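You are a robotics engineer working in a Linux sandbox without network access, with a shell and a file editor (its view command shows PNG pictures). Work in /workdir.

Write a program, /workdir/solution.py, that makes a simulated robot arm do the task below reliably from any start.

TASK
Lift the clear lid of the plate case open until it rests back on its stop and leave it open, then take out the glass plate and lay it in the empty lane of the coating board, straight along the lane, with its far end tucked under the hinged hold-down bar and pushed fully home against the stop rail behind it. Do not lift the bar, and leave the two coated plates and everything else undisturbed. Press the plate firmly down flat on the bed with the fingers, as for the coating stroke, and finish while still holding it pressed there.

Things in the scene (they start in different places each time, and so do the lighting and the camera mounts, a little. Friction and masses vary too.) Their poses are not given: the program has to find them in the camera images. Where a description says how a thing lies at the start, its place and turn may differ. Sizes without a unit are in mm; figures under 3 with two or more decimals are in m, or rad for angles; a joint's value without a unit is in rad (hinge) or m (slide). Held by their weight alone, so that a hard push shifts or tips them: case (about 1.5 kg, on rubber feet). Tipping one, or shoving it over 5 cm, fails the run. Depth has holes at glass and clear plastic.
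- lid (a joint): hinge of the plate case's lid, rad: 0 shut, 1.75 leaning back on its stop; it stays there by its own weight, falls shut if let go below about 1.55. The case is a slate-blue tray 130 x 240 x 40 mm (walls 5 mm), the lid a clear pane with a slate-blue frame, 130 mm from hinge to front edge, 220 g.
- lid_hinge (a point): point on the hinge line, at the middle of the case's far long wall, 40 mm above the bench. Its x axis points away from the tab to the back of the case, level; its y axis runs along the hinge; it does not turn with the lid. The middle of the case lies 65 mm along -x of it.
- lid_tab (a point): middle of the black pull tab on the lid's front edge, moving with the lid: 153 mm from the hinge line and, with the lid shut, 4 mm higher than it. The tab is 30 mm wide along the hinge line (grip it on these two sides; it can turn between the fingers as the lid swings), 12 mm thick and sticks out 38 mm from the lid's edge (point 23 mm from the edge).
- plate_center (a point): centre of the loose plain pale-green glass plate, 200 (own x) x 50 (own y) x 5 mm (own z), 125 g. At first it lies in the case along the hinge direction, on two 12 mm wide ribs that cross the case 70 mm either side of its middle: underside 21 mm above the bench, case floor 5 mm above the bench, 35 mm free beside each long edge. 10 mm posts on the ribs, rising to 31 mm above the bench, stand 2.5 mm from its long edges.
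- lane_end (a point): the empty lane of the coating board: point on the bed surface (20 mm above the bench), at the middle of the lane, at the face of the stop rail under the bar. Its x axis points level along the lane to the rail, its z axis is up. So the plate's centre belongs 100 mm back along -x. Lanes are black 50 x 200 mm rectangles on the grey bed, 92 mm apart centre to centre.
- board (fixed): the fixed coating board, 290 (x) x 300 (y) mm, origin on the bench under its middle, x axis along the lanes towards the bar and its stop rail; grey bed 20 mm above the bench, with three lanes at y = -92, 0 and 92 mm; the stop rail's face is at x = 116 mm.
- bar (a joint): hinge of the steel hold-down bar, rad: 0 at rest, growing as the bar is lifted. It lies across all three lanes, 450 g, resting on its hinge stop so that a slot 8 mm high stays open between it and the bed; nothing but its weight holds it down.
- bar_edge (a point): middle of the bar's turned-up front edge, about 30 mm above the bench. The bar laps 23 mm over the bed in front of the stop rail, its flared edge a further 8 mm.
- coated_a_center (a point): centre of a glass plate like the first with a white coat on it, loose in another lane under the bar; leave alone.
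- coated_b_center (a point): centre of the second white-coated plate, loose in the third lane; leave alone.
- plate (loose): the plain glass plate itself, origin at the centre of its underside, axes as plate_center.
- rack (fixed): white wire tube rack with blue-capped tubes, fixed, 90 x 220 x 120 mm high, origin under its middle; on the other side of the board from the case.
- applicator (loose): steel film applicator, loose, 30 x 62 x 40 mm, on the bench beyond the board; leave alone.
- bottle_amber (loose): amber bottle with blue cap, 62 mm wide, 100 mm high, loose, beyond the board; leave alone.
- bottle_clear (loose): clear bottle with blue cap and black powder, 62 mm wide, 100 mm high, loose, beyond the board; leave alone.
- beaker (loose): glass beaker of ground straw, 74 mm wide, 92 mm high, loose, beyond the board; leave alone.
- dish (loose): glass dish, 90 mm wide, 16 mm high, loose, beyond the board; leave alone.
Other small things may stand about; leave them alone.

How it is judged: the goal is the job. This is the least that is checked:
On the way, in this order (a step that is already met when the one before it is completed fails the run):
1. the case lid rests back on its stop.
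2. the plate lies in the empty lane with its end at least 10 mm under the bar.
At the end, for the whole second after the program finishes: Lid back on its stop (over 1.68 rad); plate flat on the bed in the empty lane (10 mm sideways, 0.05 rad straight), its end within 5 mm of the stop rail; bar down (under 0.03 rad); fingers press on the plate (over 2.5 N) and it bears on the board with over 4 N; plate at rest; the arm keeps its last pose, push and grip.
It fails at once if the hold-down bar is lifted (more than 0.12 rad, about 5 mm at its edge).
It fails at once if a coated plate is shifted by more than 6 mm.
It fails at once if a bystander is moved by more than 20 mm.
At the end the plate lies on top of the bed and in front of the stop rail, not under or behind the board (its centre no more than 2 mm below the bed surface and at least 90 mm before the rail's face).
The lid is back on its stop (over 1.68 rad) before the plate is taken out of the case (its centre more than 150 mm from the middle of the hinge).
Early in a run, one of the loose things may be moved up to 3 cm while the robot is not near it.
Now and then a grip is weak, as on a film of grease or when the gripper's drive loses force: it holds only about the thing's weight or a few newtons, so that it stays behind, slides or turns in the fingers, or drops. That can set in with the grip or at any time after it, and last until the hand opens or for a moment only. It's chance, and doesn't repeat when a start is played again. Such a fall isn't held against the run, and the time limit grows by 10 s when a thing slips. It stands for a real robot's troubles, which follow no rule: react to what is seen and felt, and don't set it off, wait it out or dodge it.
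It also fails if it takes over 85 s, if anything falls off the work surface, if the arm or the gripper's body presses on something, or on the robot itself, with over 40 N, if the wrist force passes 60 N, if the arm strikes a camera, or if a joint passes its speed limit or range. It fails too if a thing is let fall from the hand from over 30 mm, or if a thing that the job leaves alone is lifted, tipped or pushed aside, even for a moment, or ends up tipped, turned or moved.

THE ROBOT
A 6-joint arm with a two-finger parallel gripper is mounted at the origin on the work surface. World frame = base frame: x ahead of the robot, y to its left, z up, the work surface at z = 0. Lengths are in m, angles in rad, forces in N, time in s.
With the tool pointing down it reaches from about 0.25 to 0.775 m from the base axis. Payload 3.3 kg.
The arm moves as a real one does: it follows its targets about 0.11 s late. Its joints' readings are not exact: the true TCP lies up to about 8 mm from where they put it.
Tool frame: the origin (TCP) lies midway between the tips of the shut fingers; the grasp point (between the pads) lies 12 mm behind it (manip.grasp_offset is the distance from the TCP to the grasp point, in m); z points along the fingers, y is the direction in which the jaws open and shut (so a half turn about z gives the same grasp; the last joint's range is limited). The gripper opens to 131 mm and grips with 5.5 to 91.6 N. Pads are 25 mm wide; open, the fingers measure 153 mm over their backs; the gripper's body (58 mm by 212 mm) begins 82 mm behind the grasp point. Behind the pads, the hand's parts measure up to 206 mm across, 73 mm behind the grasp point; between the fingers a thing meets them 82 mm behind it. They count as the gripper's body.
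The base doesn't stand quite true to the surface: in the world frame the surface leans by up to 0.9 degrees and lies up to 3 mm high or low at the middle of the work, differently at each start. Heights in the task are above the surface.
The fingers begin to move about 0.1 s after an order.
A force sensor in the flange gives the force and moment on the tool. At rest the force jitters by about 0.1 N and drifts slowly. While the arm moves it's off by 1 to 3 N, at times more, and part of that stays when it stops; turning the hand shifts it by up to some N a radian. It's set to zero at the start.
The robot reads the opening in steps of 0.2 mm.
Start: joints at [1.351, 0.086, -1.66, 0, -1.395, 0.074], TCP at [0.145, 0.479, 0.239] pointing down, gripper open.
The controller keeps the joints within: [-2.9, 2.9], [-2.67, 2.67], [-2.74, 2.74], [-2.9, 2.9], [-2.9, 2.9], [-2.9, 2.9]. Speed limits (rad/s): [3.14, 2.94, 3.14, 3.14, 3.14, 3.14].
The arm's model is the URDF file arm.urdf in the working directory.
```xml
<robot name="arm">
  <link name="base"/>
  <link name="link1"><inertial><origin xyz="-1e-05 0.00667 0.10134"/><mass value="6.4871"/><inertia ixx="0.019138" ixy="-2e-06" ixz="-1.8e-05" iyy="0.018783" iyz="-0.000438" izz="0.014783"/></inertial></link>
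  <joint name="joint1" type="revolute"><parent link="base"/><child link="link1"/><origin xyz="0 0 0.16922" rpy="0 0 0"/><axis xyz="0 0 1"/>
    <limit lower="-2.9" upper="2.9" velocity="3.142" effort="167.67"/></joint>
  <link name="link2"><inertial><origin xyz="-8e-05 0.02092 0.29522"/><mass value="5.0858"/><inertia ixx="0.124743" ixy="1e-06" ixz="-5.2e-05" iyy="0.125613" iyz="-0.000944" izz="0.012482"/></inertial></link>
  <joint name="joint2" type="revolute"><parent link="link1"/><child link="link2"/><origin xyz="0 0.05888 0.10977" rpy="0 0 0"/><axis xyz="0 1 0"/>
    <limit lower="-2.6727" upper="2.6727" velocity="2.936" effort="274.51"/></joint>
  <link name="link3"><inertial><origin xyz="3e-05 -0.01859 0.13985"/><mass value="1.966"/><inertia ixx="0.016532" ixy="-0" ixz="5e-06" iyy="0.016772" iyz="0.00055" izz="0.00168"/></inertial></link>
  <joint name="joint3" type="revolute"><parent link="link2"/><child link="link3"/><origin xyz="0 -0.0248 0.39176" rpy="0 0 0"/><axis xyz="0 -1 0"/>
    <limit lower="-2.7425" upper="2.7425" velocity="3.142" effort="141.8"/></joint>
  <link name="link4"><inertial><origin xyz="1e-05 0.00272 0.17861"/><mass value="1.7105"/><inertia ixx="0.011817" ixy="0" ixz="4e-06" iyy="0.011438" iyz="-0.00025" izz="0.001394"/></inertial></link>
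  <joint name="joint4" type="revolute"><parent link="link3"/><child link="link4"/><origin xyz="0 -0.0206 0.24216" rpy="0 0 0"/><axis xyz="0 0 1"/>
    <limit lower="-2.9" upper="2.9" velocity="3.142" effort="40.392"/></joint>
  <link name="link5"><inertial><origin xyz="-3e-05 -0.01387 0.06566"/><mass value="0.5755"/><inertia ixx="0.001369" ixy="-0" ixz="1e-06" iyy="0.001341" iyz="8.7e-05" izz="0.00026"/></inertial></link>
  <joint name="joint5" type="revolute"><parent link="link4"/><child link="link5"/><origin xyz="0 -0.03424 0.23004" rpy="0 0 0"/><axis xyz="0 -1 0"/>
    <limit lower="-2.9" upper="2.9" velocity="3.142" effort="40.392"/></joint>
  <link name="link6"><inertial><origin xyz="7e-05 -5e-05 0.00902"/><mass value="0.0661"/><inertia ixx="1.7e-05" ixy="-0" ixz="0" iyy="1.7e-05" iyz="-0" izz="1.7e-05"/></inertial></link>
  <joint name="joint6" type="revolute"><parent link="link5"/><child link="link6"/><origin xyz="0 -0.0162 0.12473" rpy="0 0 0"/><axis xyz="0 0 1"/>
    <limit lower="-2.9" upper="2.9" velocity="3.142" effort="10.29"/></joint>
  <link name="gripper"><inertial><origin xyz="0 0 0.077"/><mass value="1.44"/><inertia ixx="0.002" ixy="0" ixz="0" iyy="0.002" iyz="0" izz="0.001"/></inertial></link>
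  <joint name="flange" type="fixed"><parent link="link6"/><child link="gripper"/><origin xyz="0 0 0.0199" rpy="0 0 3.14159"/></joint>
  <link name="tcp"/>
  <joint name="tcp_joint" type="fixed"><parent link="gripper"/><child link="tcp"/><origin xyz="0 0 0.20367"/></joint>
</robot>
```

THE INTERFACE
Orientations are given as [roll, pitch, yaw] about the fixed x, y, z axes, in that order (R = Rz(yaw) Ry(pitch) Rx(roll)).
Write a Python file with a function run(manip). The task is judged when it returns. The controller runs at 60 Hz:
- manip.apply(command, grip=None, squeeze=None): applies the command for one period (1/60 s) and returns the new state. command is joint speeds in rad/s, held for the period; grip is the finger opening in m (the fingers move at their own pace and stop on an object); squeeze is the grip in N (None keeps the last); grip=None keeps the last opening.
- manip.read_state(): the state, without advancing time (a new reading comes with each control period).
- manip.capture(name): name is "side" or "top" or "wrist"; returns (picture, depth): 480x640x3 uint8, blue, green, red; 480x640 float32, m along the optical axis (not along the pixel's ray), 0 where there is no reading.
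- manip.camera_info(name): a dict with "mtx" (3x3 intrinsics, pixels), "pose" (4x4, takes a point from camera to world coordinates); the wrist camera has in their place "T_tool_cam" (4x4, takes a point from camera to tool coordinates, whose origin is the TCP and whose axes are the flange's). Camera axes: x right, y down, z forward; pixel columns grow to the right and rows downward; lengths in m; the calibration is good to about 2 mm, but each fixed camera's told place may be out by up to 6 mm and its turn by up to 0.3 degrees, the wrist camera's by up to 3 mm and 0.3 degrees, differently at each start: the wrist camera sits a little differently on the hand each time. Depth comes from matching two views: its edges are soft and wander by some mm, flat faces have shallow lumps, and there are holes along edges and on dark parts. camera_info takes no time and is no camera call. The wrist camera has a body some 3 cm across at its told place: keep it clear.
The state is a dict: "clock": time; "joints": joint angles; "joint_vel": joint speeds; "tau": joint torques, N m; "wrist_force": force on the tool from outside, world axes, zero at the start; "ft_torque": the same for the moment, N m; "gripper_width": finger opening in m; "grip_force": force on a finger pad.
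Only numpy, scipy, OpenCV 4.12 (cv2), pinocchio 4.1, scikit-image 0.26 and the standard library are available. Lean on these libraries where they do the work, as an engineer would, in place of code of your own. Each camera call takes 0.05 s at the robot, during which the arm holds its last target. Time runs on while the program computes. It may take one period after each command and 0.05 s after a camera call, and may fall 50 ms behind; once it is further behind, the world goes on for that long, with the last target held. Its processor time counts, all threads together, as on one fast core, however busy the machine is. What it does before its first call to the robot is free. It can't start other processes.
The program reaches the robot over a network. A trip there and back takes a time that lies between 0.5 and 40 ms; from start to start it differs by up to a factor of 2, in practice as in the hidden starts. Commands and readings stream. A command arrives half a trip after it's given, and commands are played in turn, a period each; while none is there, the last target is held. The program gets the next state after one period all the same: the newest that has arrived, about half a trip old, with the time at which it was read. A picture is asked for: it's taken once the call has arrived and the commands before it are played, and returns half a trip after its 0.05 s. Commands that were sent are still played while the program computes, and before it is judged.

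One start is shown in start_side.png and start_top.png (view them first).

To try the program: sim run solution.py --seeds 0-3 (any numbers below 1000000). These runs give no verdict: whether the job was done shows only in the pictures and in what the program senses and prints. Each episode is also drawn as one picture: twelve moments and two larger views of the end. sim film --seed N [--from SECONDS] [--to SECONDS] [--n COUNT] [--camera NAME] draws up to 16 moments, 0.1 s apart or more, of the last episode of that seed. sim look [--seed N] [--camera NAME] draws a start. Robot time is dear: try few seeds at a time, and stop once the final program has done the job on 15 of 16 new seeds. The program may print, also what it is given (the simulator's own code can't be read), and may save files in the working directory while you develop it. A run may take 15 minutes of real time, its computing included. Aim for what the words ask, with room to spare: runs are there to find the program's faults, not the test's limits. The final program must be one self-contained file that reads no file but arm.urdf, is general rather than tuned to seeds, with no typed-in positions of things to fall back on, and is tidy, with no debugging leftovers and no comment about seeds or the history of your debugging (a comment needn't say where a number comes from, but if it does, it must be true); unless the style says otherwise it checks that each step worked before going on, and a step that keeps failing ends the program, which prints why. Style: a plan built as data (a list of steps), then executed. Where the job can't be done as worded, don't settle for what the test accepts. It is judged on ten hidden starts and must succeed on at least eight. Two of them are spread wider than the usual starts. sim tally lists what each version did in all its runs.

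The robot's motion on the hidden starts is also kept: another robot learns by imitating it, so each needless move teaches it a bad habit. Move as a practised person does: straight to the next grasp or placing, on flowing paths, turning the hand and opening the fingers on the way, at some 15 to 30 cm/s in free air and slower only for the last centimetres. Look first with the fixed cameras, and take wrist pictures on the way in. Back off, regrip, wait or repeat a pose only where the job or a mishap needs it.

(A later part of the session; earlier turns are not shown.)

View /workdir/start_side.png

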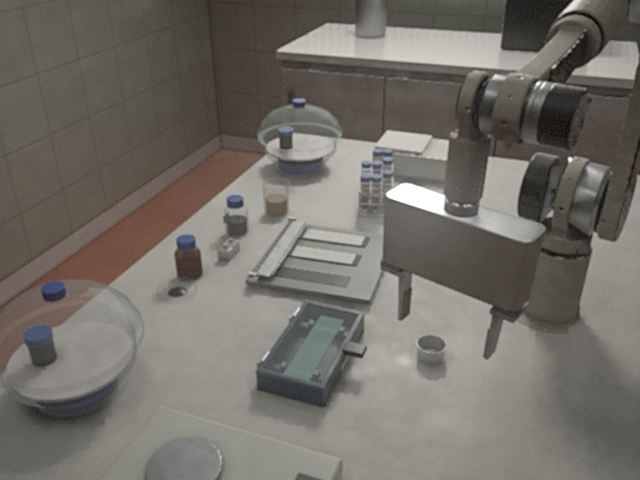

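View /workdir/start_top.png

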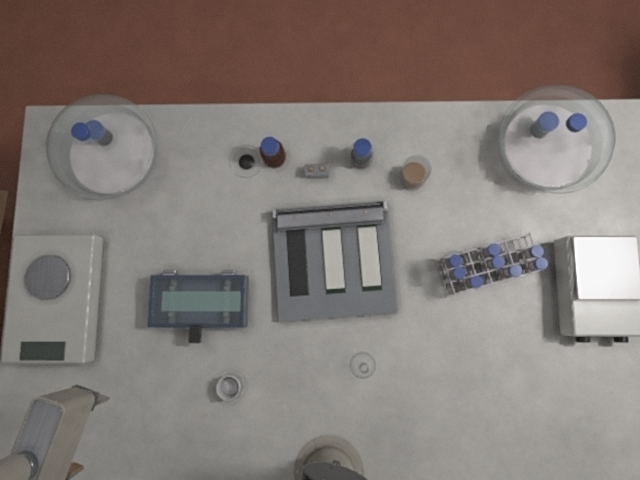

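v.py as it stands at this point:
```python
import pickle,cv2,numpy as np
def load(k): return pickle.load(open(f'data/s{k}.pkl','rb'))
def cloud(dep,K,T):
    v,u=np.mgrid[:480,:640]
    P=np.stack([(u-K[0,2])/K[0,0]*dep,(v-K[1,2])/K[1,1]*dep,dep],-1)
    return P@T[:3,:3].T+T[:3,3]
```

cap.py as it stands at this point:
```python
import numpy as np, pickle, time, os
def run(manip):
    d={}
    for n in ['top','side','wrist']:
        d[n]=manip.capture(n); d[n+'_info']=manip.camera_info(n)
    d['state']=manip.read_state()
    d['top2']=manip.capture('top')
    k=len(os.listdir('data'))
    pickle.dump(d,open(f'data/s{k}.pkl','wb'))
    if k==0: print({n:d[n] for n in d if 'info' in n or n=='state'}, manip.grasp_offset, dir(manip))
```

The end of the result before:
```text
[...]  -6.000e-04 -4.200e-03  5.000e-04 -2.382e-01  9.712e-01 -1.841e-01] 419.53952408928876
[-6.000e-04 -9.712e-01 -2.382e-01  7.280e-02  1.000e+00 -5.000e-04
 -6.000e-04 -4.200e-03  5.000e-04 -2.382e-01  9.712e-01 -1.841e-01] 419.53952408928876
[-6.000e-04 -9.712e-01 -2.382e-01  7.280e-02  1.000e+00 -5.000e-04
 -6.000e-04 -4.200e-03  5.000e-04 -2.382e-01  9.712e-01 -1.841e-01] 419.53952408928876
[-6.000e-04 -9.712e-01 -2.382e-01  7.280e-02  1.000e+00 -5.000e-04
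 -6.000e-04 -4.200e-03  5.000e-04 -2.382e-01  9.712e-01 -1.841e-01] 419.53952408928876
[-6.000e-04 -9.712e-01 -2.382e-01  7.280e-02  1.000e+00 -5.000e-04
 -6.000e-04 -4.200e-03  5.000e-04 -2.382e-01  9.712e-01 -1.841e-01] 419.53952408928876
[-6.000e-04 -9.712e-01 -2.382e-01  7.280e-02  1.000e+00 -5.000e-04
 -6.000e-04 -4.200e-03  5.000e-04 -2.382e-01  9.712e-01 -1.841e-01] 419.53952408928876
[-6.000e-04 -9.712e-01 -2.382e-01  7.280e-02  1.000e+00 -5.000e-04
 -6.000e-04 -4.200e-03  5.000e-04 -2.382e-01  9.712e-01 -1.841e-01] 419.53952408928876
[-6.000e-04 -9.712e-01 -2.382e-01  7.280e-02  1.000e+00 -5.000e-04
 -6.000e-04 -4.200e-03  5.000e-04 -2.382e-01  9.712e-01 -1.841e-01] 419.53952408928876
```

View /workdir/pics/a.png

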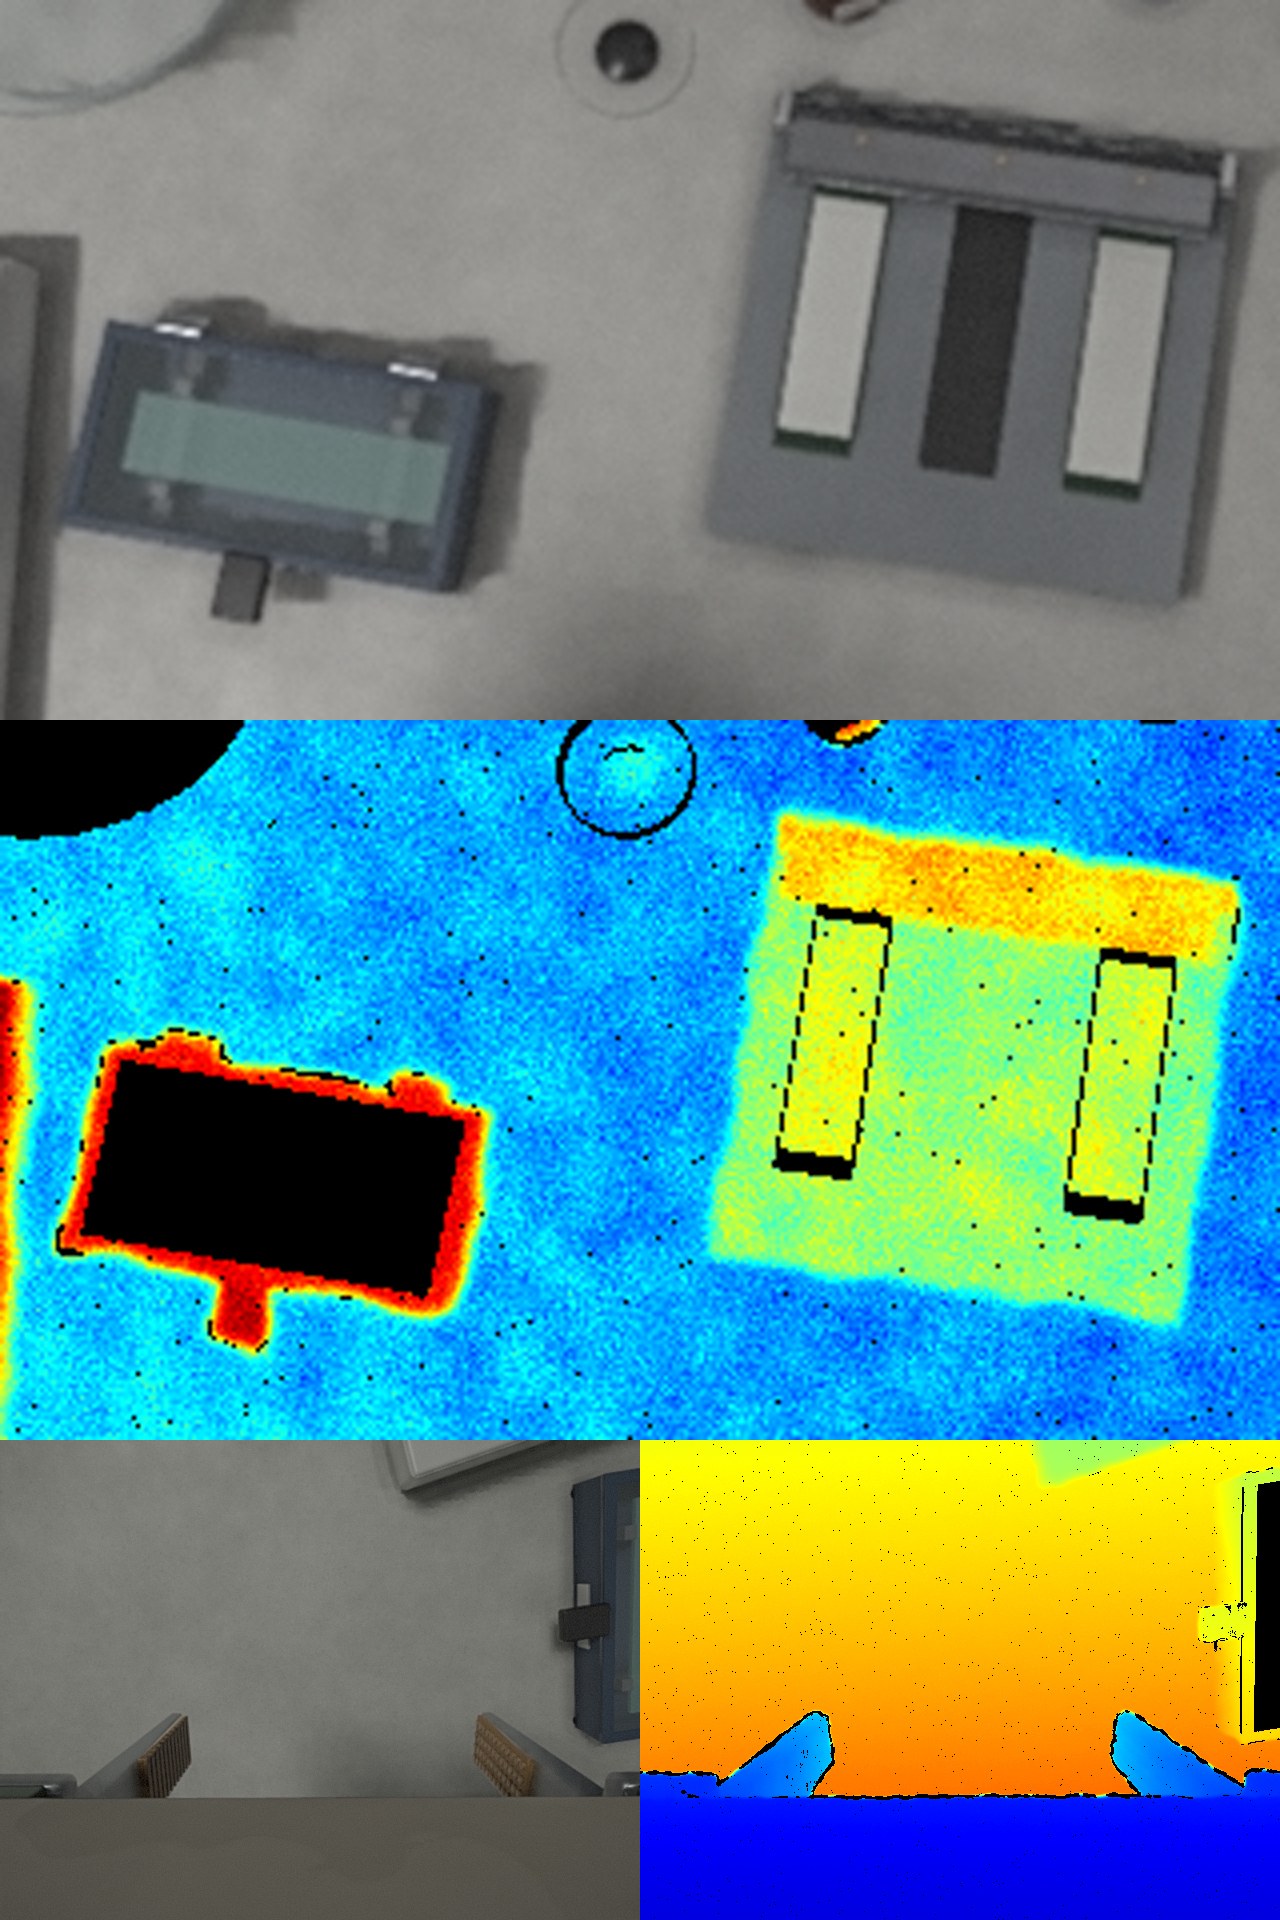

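```bash
cd /workdir; python -c "import matplotlib" ; cat > t1.py <<'E'
from v import *
S=5
rows=[]
for k in [0,1,2]:
    d=load(k);im,dep=d['wrist'];P=cloud(dep,d['wrist_info']['mtx'],d['wrist_info']['T_tool_cam'])*1000
    m=(dep>0)&(P[...,2]<20)
    p=P[m];c=im[m]
    a=np.full((130*S,230*S,3),255,'u1');b=np.full((130*S,100*S,3),255,'u1')
    for g in range(-110,120,10): a[:,(g+115)*S]=(200,200,200) if g else (0,0,255)
    for g in range(-40,50,10): b[:,(g+50)*S]=(200,200,200) if g else (0,0,255)
    for g in range(-120,10,10): a[(g+120)*S]=b[(g+120)*S]=(200,200,200) if g else (0,0,255)
    for q,cc in zip(p,c):
        cv2.circle(a,(int((q[1]+115)*S),int((q[2]+120)*S)),1,[int(x) for x in cc],-1)
        cv2.circle(b,(int((q[0]+50)*S),int((q[2]+120)*S)),1,[int(x) for x in cc],-1)
    rows.append(np.hstack([a,b]))
cv2.imwrite('pics/a.png',np.vstack(rows[:2]+[cv2.resize(im[290:410,110:550],(1650,450),interpolation=cv2.INTER_CUBIC)*2]))
for k in range(12):
    d=load(k);im,dep=d['wrist'];P=cloud(dep,d['wrist_info']['mtx'],d['wrist_info']['T_tool_cam'])*1000
    o=[]
    for s in(-1,1):
        m=(dep>0)&(P[...,2]<-8)&(P[...,2]>-35)&(P[...,1]*s>50)&(abs(P[...,0])<8)
        m2=(dep>0)&(P[...,2]<-25)&(P[...,2]>-60)&(P[...,1]*s>70)&(abs(P[...,0])<25)
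        o+=[np.median(P[m][:,1]),np.median(P[m2][:,0])]
    m=(dep>0)&(P[...,2]<-100)&(abs(P[...,1])<30)
    print(k,np.round(o,2),round((o[0]+o[2])/2,2),np.median(P[m][:,0]).round(2),np.percentile(P[m][:,2],99).round(1))
E
python t1.py
```

View /workdir/pics/a.png

```text
0 [-64.42  11.65  66.44  11.9 ] 1.01 27.04 -104.3
1 [-67.58  11.61  63.93  11.87] -1.82 27.32 -103.6
2 [-65.26  11.28  66.52  10.95] 0.63 26.14 -102.6
3 [-65.48  13.36  65.95  13.29] 0.24 28.69 -104.6
4 [-65.53  13.95  66.09  14.24] 0.28 29.37 -101.9
5 [-64.53  15.73  66.52  15.23] 1.0 30.75 -102.8
6 [-64.58  13.02  66.87  13.29] 1.14 28.39 -105.2
7 [-66.36  12.94  65.22  13.26] -0.57 28.58 -104.0
8 [-66.35  12.72  64.91  12.17] -0.72 27.84 -104.0
9 [-63.85  13.6   66.85  13.6 ] 1.5 28.41 -104.5
10 [-67.42  11.14  64.18  11.49] -1.62 26.78 -102.2
11 [-64.52  11.03  66.88  10.61] 1.18 26.17 -102.4
Traceback (most recent call last):
  File "<string>", line 1, in <module>
    import matplotlib
ModuleNotFoundError: No module named 'matplotlib'
```

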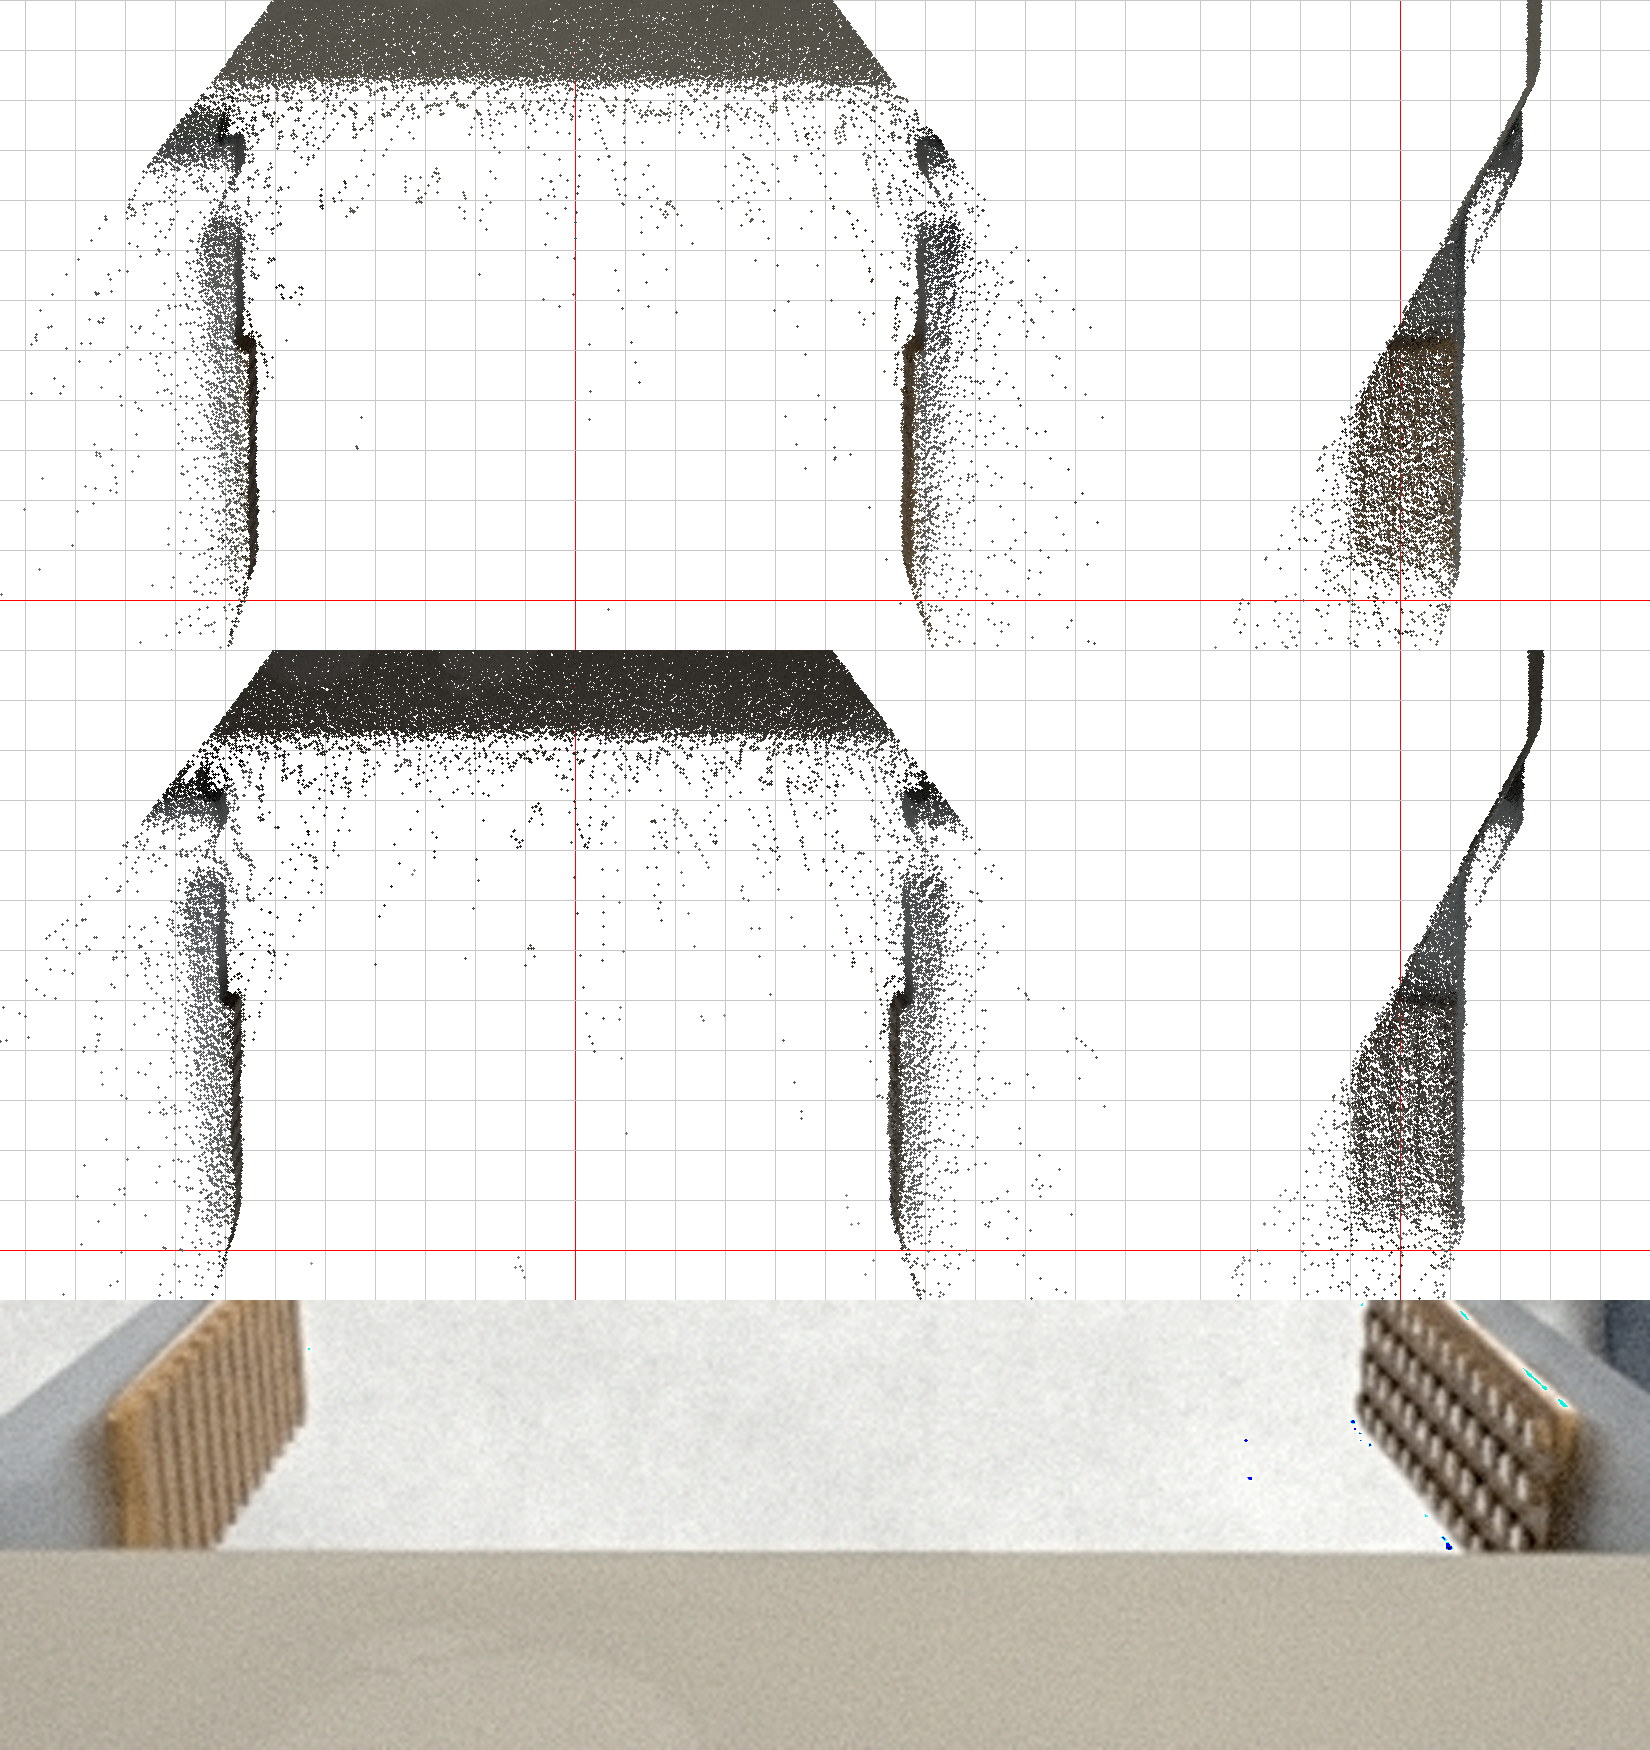

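```bash
cd /workdir; for s in $(seq 12 29); do sim run cap.py --seeds $s >/dev/null; done; ls data | wc -l
cat > t2.py <<'E'
from v import *
import time
from scipy import ndimage as ndi
def plane(P,tol=(.012,.006,.004)):
    A=np.c_[P[:,:2],np.ones(len(P))];c=np.array([0,0,np.median(P[:,2])])
    for t in tol:
        m=abs(A@c-P[:,2])<t;c=np.linalg.lstsq(A[m],P[m,2],rcond=None)[0]
    return c
def onplane(uv,K,T,c,h):
    r=np.c_[(uv-K[:2,2])/K[0,0],np.ones(len(uv))]@T[:3,:3].T;o=T[:3,3];n=np.array([-c[0],-c[1],1])
    return o+r*((c[2]+h-n@o)/(r@n))[:,None]
out=[]
for k in range(30):
    d=load(k);im,dep=d['top'];K,T=d['top_info']['mtx'],d['top_info']['pose']
    P=cloud(dep,K,T);ws=(dep>0)&(P[...,0]>.15)&(P[...,0]<.8)&(abs(P[...,1])<.6)
    c=plane(P[ws][::11]);H=P[...,2]-P[...,:2]@c[:2]-c[2]
    hole=cv2.morphologyEx((dep==0).astype('u1'),cv2.MORPH_OPEN,np.ones((5,5)))
    best=None
    for ct in cv2.findContours(hole,0,1)[0]:
        if len(ct)<80: continue
        r=cv2.minAreaRect(onplane(ct[:,0].astype(float),K,T,c,.045)[:,:2].astype('f4'))
        e=abs(min(r[1])-.115)+abs(max(r[1])-.225)
        if best is None or e<best[0]: best=(e,r)
    r=best[1];ca=np.radians(r[2])+(np.pi/2 if r[1][0]>r[1][1] else 0);ca=(ca+np.pi/2)%np.pi-np.pi/2
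    m=(ws&(H>.011)&(H<.05)).astype('u1');m=cv2.morphologyEx(m,cv2.MORPH_CLOSE,np.ones((1,1)))
    m=ndi.binary_fill_holes(m).astype('u1')
    Rc=np.array([[np.cos(ca),-np.sin(ca)],[np.sin(ca),np.cos(ca)]])
    uv=np.dstack(np.mgrid[:480,:640][::-1]).reshape(-1,2).astype(float)
    L=((onplane(uv,K,T,c,.03)[:,:2]-r[0])@Rc).reshape(480,640,2)
    m[(abs(L[...,0])<.075)&(abs(L[...,1])<.13)]=0
    m=cv2.morphologyEx(m,cv2.MORPH_OPEN,cv2.getStructuringElement(2,(25,25)))
    ct=max(cv2.findContours(m,0,1)[0],key=cv2.contourArea)
    b=cv2.minAreaRect(onplane(ct[:,0].astype(float),K,T,c,.022)[:,:2].astype('f4'))
    ba=(np.radians(b[2])+np.pi/4)%(np.pi/2)-np.pi/4
    Rb=np.array([[np.cos(ba),-np.sin(ba)],[np.sin(ba),np.cos(ba)]])
    B=(P[...,:2]-b[0])@Rb
    corner=[((np.array(r[0])+Rc@[.08,s*.12])-b[0])@Rb for s in(-1,1)];corner=min(corner,key=lambda p:abs(p[1]))
    Hm=cv2.medianBlur(np.where(dep>0,H,0).astype('f4'),3)
    tall=(dep>0)&(Hm>.1)&(abs(B[...,0])<.25)&(abs(B[...,1])<.32)&(B[...,0]<.13)
    t=B[tall];tt=t[np.argmin(abs(t[:,1]))] if len(t) else [0,0]
    print(k,'tilt',c.round(4),'case',np.round(r[0],3),np.round(sorted(r[1]),3),round(ca,2),'board',np.round(b[0],3),np.round(b[1],3),round(ba,2),'lidcorner',(corner*1000).round(),'tall',(np.array(tt)*1000).round(), Hm[tall].max().round(3) if len(t) else 0)
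    if k in(8,6,1,3):
        h=cv2.applyColorMap(np.clip((H+.01)/.15*255,0,255).astype('u1'),cv2.COLORMAP_JET);h[dep==0]=0
        out.append(np.hstack([cv2.resize(a[170:400,90:530],None,fx=2,fy=2) for a in(im,h)]))
cv2.imwrite('pics/a.png',np.vstack(out))
E
python t2.py
```

View /workdir/pics/a.png

```text
30
0 tilt [-0.0036  0.0082  0.0136] case [0.46  0.421] [0.109 0.218] -0.16 board [ 0.539 -0.012] [0.306 0.291] -0.13 lidcorner [-57. 297.] tall [ -91. -281.] 0.118
1 tilt [-0.0126  0.0039 -0.0009] case [ 0.386 -0.347] [0.11 0.22] 0.19 board [0.528 0.024] [0.296 0.3  ] 0.11 lidcorner [-112. -227.] tall [-71. 252.] 0.119
2 tilt [0.0025 0.0118 0.0004] case [0.413 0.369] [0.11  0.219] -0.15 board [ 0.516 -0.007] [0.303 0.295] -0.1 lidcorner [-67. 240.] tall [   3. -241.] 0.121
3 tilt [ 0.0132 -0.0004 -0.0073] case [ 0.453 -0.342] [0.11  0.219] -0.18 board [ 0.499 -0.015] [0.295 0.299] 0.03 lidcorner [  48. -224.] tall [-52. 291.] 0.12
4 tilt [-0.0106 -0.0014  0.0008] case [ 0.47  -0.379] [0.11 0.22] 0.08 board [0.556 0.001] [0.304 0.295] -0.12 lidcorner [  15. -254.] tall [-186.  199.] 0.12
5 tilt [-0.001   0.0128 -0.006 ] case [0.453 0.4  ] [0.11  0.219] 0.32 board [0.552 0.013] [0.302 0.293] -0.06 lidcorner [ -2. 299.] tall [-137. -276.] 0.118
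6 tilt [-0.0086 -0.0003  0.0111] case [0.491 0.364] [0.109 0.218] 0.26 board [ 0.531 -0.009] [0.302 0.291] -0.02 lidcorner [ 63. 278.] tall [  38. -190.] 0.119
7 tilt [ 0.0101  0.0113 -0.0112] case [0.406 0.326] [0.11 0.22] -0.06 board [0.538 0.014] [0.304 0.297] -0.07 lidcorner [-73. 183.] tall [0 0] 0
8 tilt [-0.0066 -0.0026 -0.0006] case [ 0.513 -0.296] [0.11  0.221] -0.1 board [0.516 0.013] [0.295 0.303] 0.07 lidcorner [  74. -204.] tall [-104.  191.] 0.12
9 tilt [-0.0101 -0.0066  0.0003] case [ 0.486 -0.317] [0.11 0.22] 0.12 board [ 0.561 -0.007] [0.292 0.303] 0.08 lidcorner [ -25. -180.] tall [-42. 299.] 0.119
10 tilt [-0.0137  0.0102  0.0057] case [0.442 0.341] [0.11  0.219] -0.27 board [0.498 0.015] [0.303 0.296] -0.09 lidcorner [-28. 186.] tall [ -15. -220.] 0.12
11 tilt [ 0.0028 -0.0049 -0.0097] case [ 0.469 -0.405] [0.11 0.22] -0.42 board [0.498 0.   ] [0.306 0.293] -0.14 lidcorner [ 139. -311.] tall [-116.  272.] 0.119
12 tilt [ 0.0108 -0.0045 -0.0083] case [0.53  0.373] [0.11  0.219] 0.05 board [0.511 0.022] [0.302 0.293] -0.09 lidcorner [ 84. 243.] tall [ -95. -290.] 0.119
13 tilt [-0.0039  0.0063  0.0098] case [ 0.465 -0.402] [0.109 0.218] -0.01 board [0.56  0.019] [0.298 0.291] -0.08 lidcorner [   9. -302.] tall [-196.  274.] 0.118
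14 tilt [ 0.0074 -0.0063 -0.0052] case [0.38  0.423] [0.111 0.22 ] 0.48 board [ 0.552 -0.001] [0.292 0.303] 0.1 lidcorner [-10. 358.] tall [ -80. -206.] 0.119
15 tilt [-0.0006  0.0128  0.0017] case [ 0.509 -0.362] [0.11  0.219] 0.18 board [0.541 0.011] [0.299 0.294] -0.14 lidcorner [  59. -235.] tall [-129.  306.] 0.117
16 tilt [-0.0027 -0.01    0.0032] case [ 0.406 -0.364] [0.11  0.219] -0.09 board [ 0.528 -0.008] [0.304 0.294] -0.05 lidcorner [ -20. -245.] tall [-20. 313.] 0.116
17 tilt [0.0008 0.0129 0.0032] case [ 0.485 -0.32 ] [0.109 0.218] 0.33 board [0.531 0.006] [0.298 0.297] -0.03 lidcorner [  -3. -186.] tall [-72. 221.] 0.122
18 tilt [ 0.0121  0.0032 -0.0081] case [0.5   0.375] [0.109 0.219] 0.15 board [0.524 0.01 ] [0.3   0.294] -0.12 lidcorner [ 41. 266.] tall [  90. -314.] 0.115
19 tilt [ 0.0083  0.0093 -0.0113] case [ 0.559 -0.338] [0.109 0.22 ] 0.0 board [0.529 0.022] [0.301 0.296] -0.13 lidcorner [ 141. -223.] tall [-151.  222.] 0.121
20 tilt [ 0.0076 -0.0132  0.0016] case [ 0.438 -0.347] [0.109 0.219] -0.48 board [ 0.514 -0.004] [0.289 0.3  ] 0.01 lidcorner [  49. -274.] tall [-84. 206.] 0.118
21 tilt [-0.0085 -0.0033  0.0133] case [0.468 0.435] [0.11  0.219] -0.1 board [0.555 0.009] [0.304 0.296] -0.12 lidcorner [-56. 294.] tall [0 0] 0
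22 tilt [-0.0065 -0.003   0.0021] case [0.496 0.373] [0.11  0.219] -0.11 board [ 0.516 -0.015] [0.293 0.3  ] 0.03 lidcorner [ 55. 258.] tall [ -21. -281.] 0.119
23 tilt [ 0.0062 -0.0056 -0.0013] case [0.393 0.39 ] [0.109 0.219] 0.19 board [0.544 0.003] [0.304 0.292] -0.11 lidcorner [-82. 276.] tall [ -51. -251.] 0.118
24 tilt [ 0.0076  0.0131 -0.0072] case [ 0.406 -0.391] [0.11  0.217] -0.05 board [0.514 0.003] [0.296 0.303] 0.02 lidcorner [ -26. -277.] tall [-101.  288.] 0.119
25 tilt [-0.0139 -0.0052  0.0057] case [0.419 0.384] [0.109 0.218] -0.12 board [ 0.5   -0.021] [0.298 0.294] -0.02 lidcorner [-23. 275.] tall [ -26. -291.] 0.118
26 tilt [-0.0043 -0.0031 -0.0084] case [0.408 0.345] [0.11  0.221] 0.42 board [ 0.523 -0.009] [0.293 0.301] 0.05 lidcorner [ 20. 276.] tall [-173. -265.] 0.121
27 tilt [ 0.0101  0.0042 -0.0035] case [0.383 0.35 ] [0.11 0.22] 0.47 board [ 0.548 -0.01 ] [0.301 0.297] -0.05 lidcorner [-54. 287.] tall [ -24. -188.] 0.119
28 tilt [0.0081 0.0021 0.0022] case [ 0.478 -0.407] [0.109 0.218] -0.31 board [0.551 0.021] [0.299 0.293] -0.12 lidcorner [  79. -331.] tall [-71. 309.] 0.118
29 tilt [-0.0024 -0.0151 -0.0028] case [ 0.478 -0.328] [0.11  0.219] -0.43 board [ 0.498 -0.001] [0.3   0.293] -0.07 lidcorner [ 121. -244.] tall [-101.  198.] 0.119
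```

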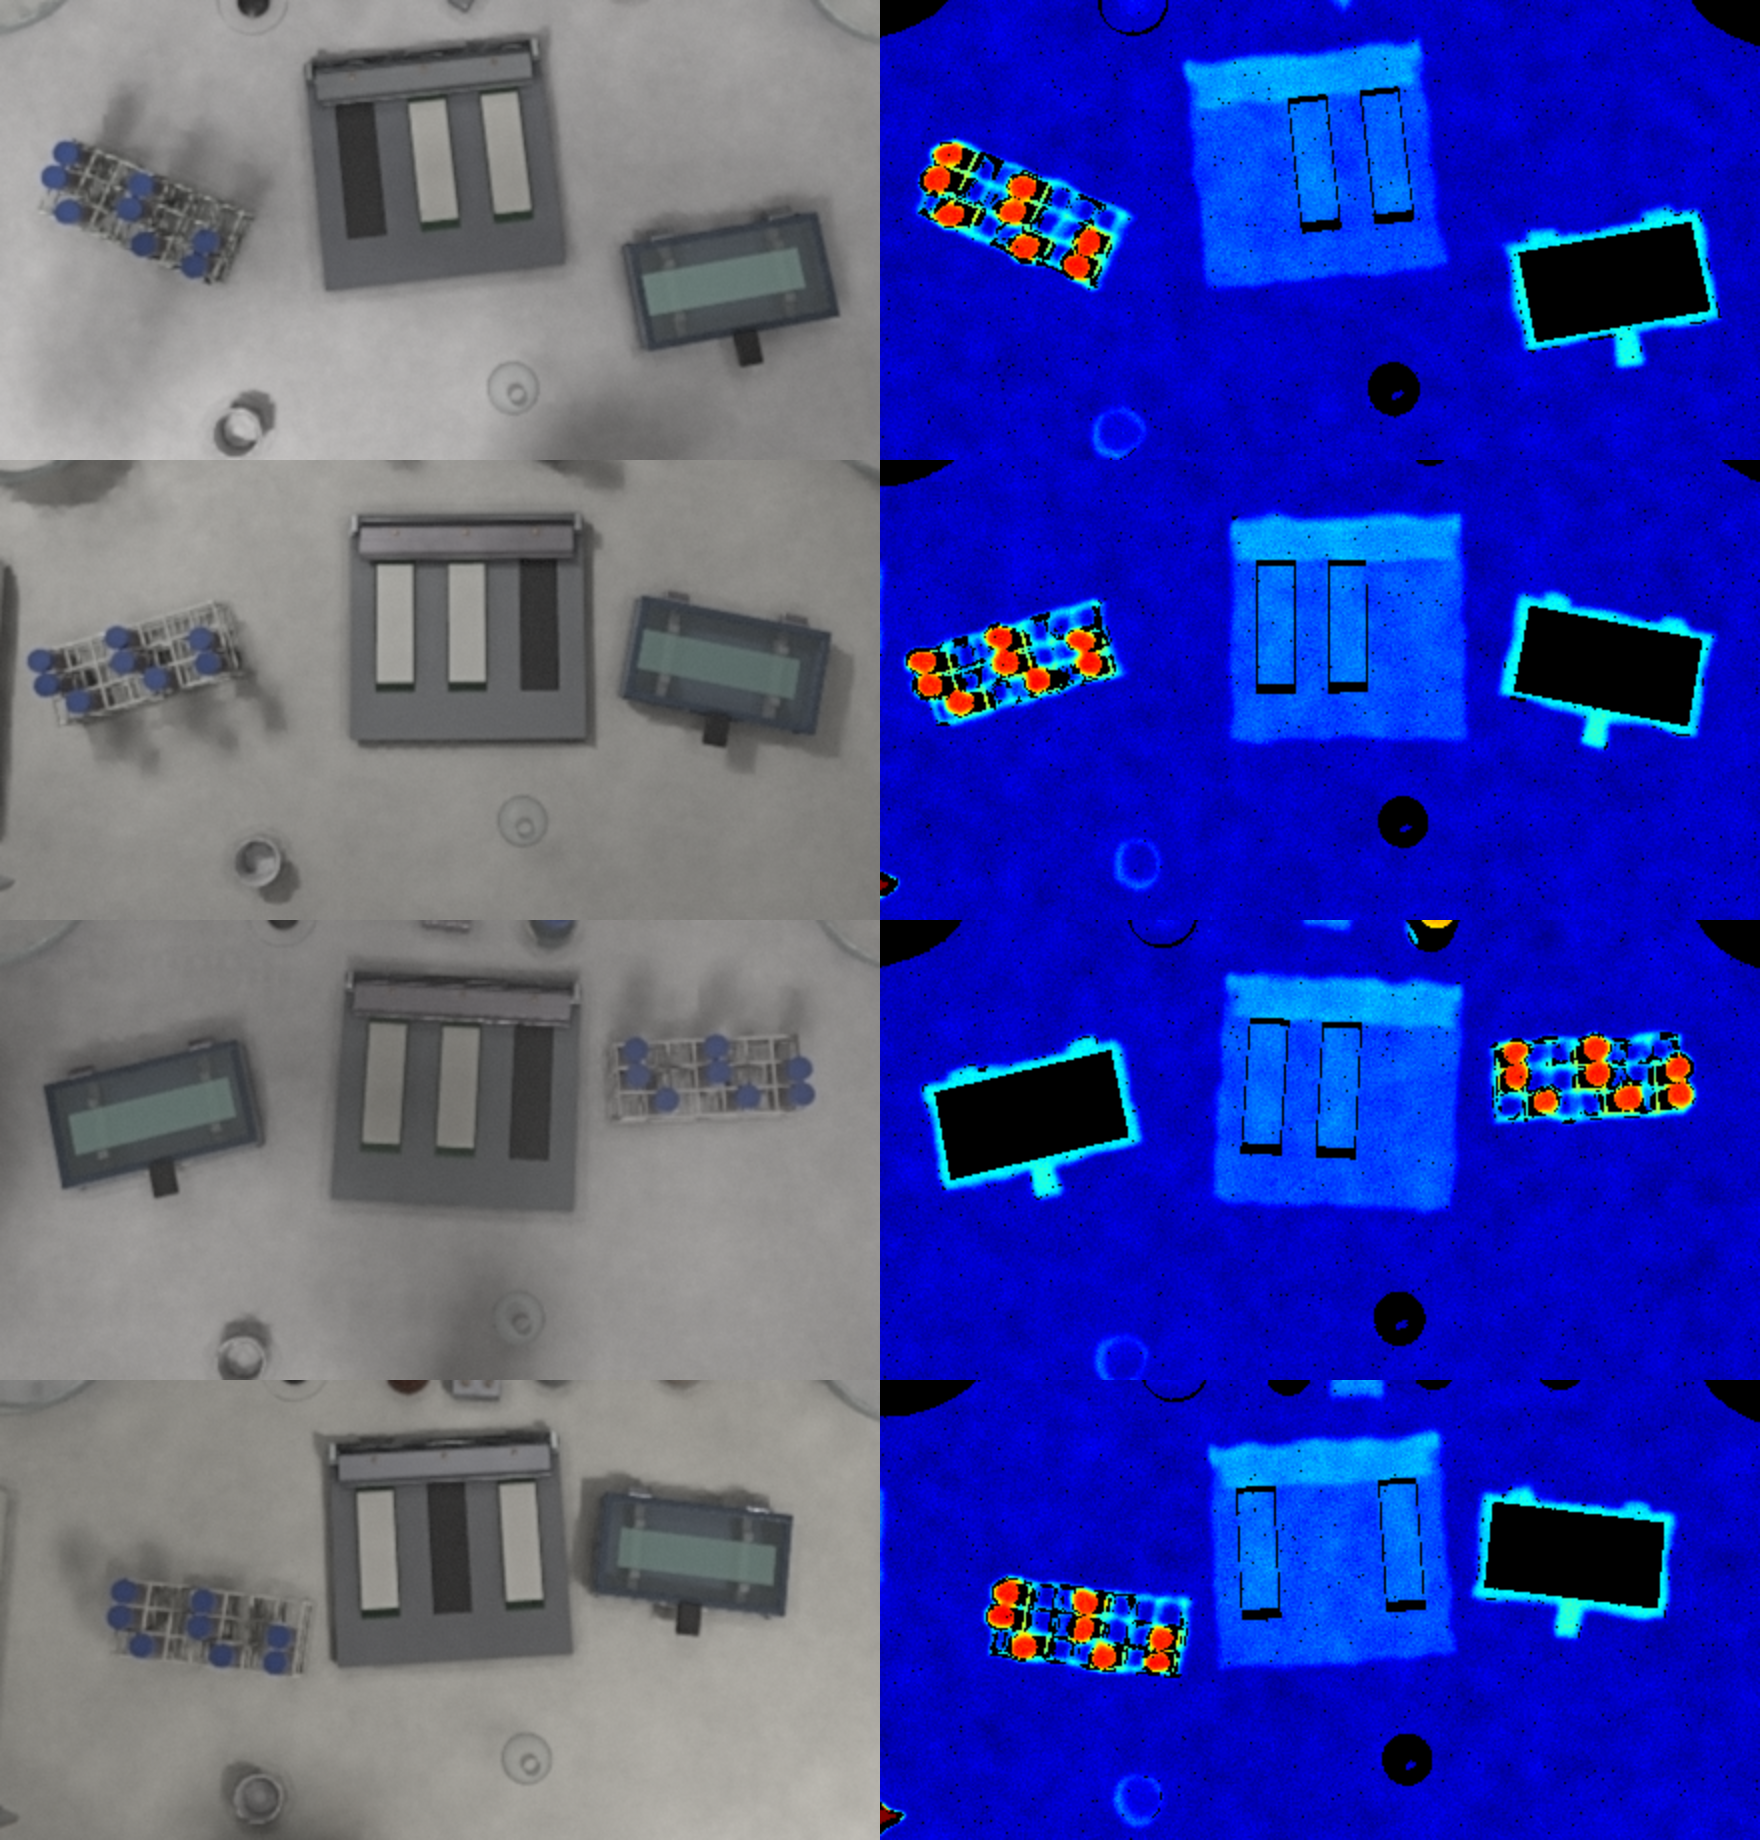

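```bash
cd /workdir; cat > base.py <<'E'
import cv2
import numpy as np
import pinocchio as pin
from scipy import ndimage as ndi
from scipy.spatial.transform import Rotation as Rot, Slerp
DT=1/60
def pose(x=0,y=0,z=0,roll=0,pitch=0,yaw=0):
    T=np.eye(4);T[:3,:3]=pin.rpy.rpyToMatrix(roll,pitch,yaw);T[:3,3]=x,y,z;return T
DOWN=pose(roll=np.pi)
inv=np.linalg.inv
class Arm:
    def __init__(s,manip):
        s.manip=manip;s.model=pin.buildModelFromUrdf('arm.urdf');s.data=s.model.createData();s.f=s.model.getFrameId('tcp')
        s.state=manip.read_state();s.q=np.array(s.state['joints']);s.log=[];s.grip=None;s.squeeze=None;s.tag=''
    def fk(s,q):
        pin.framesForwardKinematics(s.model,s.data,q);return s.data.oMf[s.f].homogeneous.copy()
    def ik(s,T,q):
        for _ in range(3):
            N=s.fk(q);e=np.r_[T[:3,3]-N[:3,3],pin.log3(T[:3,:3]@N[:3,:3].T)]
            J=pin.computeFrameJacobian(s.model,s.data,q,s.f,pin.LOCAL_WORLD_ALIGNED)
            q=q+np.linalg.solve(J.T@J+1e-6*np.eye(6),J.T@e)
        return q
    def tick(s,T=None):
        v=np.zeros(6) if T is None else (s.ik(T,s.q)-s.q)/DT
        v/=max(1,abs(v).max()/2.4)
        s.q=s.q+v*DT;s.state=s.manip.apply(v,s.grip,s.squeeze)
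        s.log.append((s.tag,s.state,s.q.copy(),s.fk(s.q),s.fk(np.array(s.state['joints']))))
    def wait(s,t):
        for _ in range(round(t/DT)): s.tick()
    def move(s,*legs,until=None,blend=.4):
        P=[s.fk(s.q)];t=[0]
        for T,v in legs:
            d=inv(P[-1])@T
            t.append(t[-1]+max(np.linalg.norm(d[:3,3])/v,np.linalg.norm(pin.log3(d[:3,:3]))/1.3,DT));P.append(T)
        P=np.array(P);n=round(blend/DT)
        tt=np.clip(np.arange(-n,np.ceil(t[-1]/DT)+n+1)*DT,0,t[-1])
        Q=Rot.from_matrix(P[:,:3,:3])
        X=np.c_[np.array([np.interp(tt,t,c) for c in P[:,:3,3].T]).T,Slerp(t,Q)(tt).as_matrix().reshape(-1,9)]
        w=np.hanning(n+2)[1:-1];X=np.array([np.convolve(c,w/w.sum(),'valid') for c in X.T]).T
        R=Rot.from_matrix(X[:,3:].reshape(-1,3,3)).as_matrix()
        for p,r in zip(X[2:,:3],R[2:]):
            T=np.eye(4);T[:3,:3]=r;T[:3,3]=p;s.tick(T)
            if until and until(): return True
        return False
def cloud(dep,K,T,st=1):
    v,u=np.mgrid[:480:st,:640:st];dep=dep[::st,::st]
    P=np.stack([(u-K[0,2])/K[0,0]*dep,(v-K[1,2])/K[1,1]*dep,dep],-1)
    return P@T[:3,:3].T+T[:3,3]
def plane(P,tol=(.012,.006,.003,.002)):
    A=np.c_[P[:,:2],np.ones(len(P))];c=np.array([0,0,np.median(P[abs(P[:,2])<.02,2])])
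    for t in tol:
        m=abs(A@c-P[:,2])<t;c=np.linalg.lstsq(A[m],P[m,2],rcond=None)[0]
    return c
def onplane(uv,K,T,c,h):
    r=np.c_[(uv-K[:2,2])/K[0,0],np.ones(len(uv))]@T[:3,:3].T;o=T[:3,3];n=np.array([-c[0],-c[1],1])
    return o+r*((c[2]+h-n@o)/(r@n))[:,None]
def frame(xy,a,c):
    z=np.array([-c[0],-c[1],1]);z/=np.linalg.norm(z);y=np.cross(z,[np.cos(a),np.sin(a),0]);y/=np.linalg.norm(y)
    T=np.eye(4);T[:3,:3]=np.c_[np.cross(y,z),y,z];T[:3,3]=*xy,c[:2]@xy+c[2];return T
def findcase(dep,K,T,c):
    hole=cv2.morphologyEx((dep==0).astype('u1'),cv2.MORPH_OPEN,np.ones((7,7)));best=None
    for ct in cv2.findContours(hole,0,1)[0]:
        if len(ct)<80: continue
        r=cv2.minAreaRect(onplane(ct[:,0].astype(float),K,T,c,.046)[:,:2].astype('f4'))
        e=abs(min(r[1])-.11)+abs(max(r[1])-.22)
        if best is None or e<best[0]: best=(e,r)
    r=best[1];ca=np.radians(r[2])+(np.pi/2 if r[1][0]>r[1][1] else 0);ca=(ca+np.pi/2)%np.pi-np.pi/2
    print('case',r,ca,c)
    return frame(np.array(r[0]),ca,c)
E
cat > e1.py <<'E'
import sys,pickle;sys.path.insert(0,'/workdir')
from base import *
def run(manip):
    a=Arm(manip);shots={}
    def shot(name,cam='wrist'):
        im,dep=manip.capture(cam);i=manip.camera_info(cam);a.tick()
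        T=i['pose'] if cam!='wrist' else a.fk(np.array(a.state['joints']))@pose(*off)@i['T_tool_cam']
        shots[name]=(im,dep,i['mtx'],T,a.fk(np.array(a.state['joints'])));return im,dep,i['mtx'],T
    off=(.0007,-.0015,0) if 0 else (0,0,0)
    try:
        im,dep,K,T=shot('w0');P=cloud(dep,K,manip.camera_info('wrist')['T_tool_cam'],2);o=[]
        for s in(-1,1):
            m=(P[...,2]<-.008)&(P[...,2]>-.035)&(P[...,1]*s>.05)&(abs(P[...,0])<.008)
            m2=(P[...,2]<-.025)&(P[...,2]>-.06)&(P[...,1]*s>.07)&(abs(P[...,0])<.025)
            o.append([np.median(P[m2][:,0]),np.median(P[m][:,1])])
        o=np.mean(o,0);off=(.0125-o[0],-o[1],0);print(off)
        im,dep,K,T=shot('top','top');P=cloud(dep,K,T,4).reshape(-1,3);c=plane(P[(P[:,0]>.15)&(P[:,0]<.8)&(abs(P[:,1])<.6)])
        C=findcase(dep,K,T,c)
        a.grip=.06;a.tag='hover'
        a.move((C@pose(-.07,0,.16)@DOWN,.28));a.wait(.3)
        im,dep,K,T=shot('case');P=cloud(dep,K,T,4).reshape(-1,3);c=plane(P);C=findcase(dep,K,T,c)
        a.tag='down';a.move((C@pose(-.088,0,.07)@DOWN,.2),(C@pose(-.088,0,.044-.0115)@DOWN,.08));a.wait(.1)
        a.tag='close';a.grip=0;a.squeeze=10;a.wait(.8);shot('tab')
        a.tag='arc'
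        H=C@pose(.065,0,.04)
        def tab(th):
            p=pose(pitch=th)@[-.153,0,.004,1];return H@pose(p[0],0,p[2]-.0115)@DOWN
        a.move(*[(tab(th),.15) for th in np.linspace(0,1.72,30)[1:]]);a.wait(.2);shot('open')
        a.tag='rel';a.grip=.06;a.wait(.5);shot('rel')
        a.tag='toplate'
        G=lambda h,y=0:C@pose(0,y,.016,pitch=-np.radians(17))@pose(z=h,yaw=np.pi/2)@DOWN
        a.move((C@pose(.02,0,.19)@DOWN,.2),(G(.12),.2));a.wait(.3);shot('plate');shot('side','side');shot('top2','top')
        a.move((G(.06),.2));a.wait(.3);shot('plate2')
        a.tag='floor';a.move((G(.008),.1));a.wait(.3);f0=a.state['wrist_force'].copy()
        print(a.move((G(-.008),.008),blend=.15,until=lambda:np.linalg.norm(a.state['wrist_force']-f0)>3))
        a.wait(.4);print(inv(C)@a.fk(np.array(a.state['joints'])));shot('floor');shot('side2','side')
        a.tag='back';a.move((a.fk(a.q)@pose(z=-.0015),.02),blend=.1)
        a.tag='grip';a.grip=0;a.squeeze=15;a.wait(.8);shot('grip')
        a.tag='lift';a.move((G(.06),.1));a.wait(1.);shot('lift');shot('side3','side')
        a.tag='carry';B=frame(np.array([.516,-.007]),-.1,c)
        a.move((C@pose(-.08,-.1,.1,yaw=1.3)@DOWN,.2),(B@pose(-.04,.092+.07,.1)@DOWN,.2));a.wait(.3);shot('lane0')
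        a.move((B@pose(-.04,.092,.08)@DOWN,.2));a.wait(.3);shot('lane')
        a.tag='lay';a.move((B@pose(-.04,.092,.035)@DOWN,.1));a.wait(.3);f0=a.state['wrist_force'].copy();shot('side4','side')
        print(a.move((B@pose(-.04,.092,.01)@DOWN,.008),blend=.15,until=lambda:np.linalg.norm(a.state['wrist_force']-f0)>3))
        a.wait(.4);shot('laid');a.tag='open';a.grip=.056;a.wait(.7);shot('laid2');a.tag='close';a.grip=0;a.wait(.7);shot('laid3')
    finally:
        pickle.dump((a.log,shots),open('e1.pkl','wb'))
E
sim run e1.py --seeds 2; ls pics
```

```text
seed 2: ran (26.9 s, 0.09 s of it while the program computed)
  peaks (forces smoothed over 0.04 s; joint_speed as a share of its limit): {'wrist_N': 15.62, 'joint_speed': 0.3}
  printed:
    (np.float64(0.0014726842385804004), np.float64(-0.0006858030708815771), 0)
    case ((0.41279104351997375, 0.36828210949897766), (0.21892325580120087, 0.1098400130867958), 81.51089477539062) -0.14816283671768637 [0.00257095 0.01194581 0.00029915]
    case ((0.40605807304382324, 0.37284940481185913), (0.2187962681055069, 0.10926371067762375), 82.7032699584961) -0.1273519638534255 [-0.00140641  0.01050911 -0.00279627]
    True
    [[-1.05767502e-04  9.56100859e-01  2.93037773e-01  1.68619923e-04]
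     [ 9.99999667e-01 -1.35830387e-04  8.04111409e-04  5.09862473e-04]
     [ 8.08615043e-04  2.93037761e-01 -9.56100527e-01  1.68847638e-02]
     [ 0.00000000e+00  0.00000000e+00  0.00000000e+00  1.00000000e+00]]
    True
seed 2 drawn, picture: /workdir/pics/film_31_2.png
1 run
a.png
film_31_2.png
look_1.png
sides.png
tops.png
```

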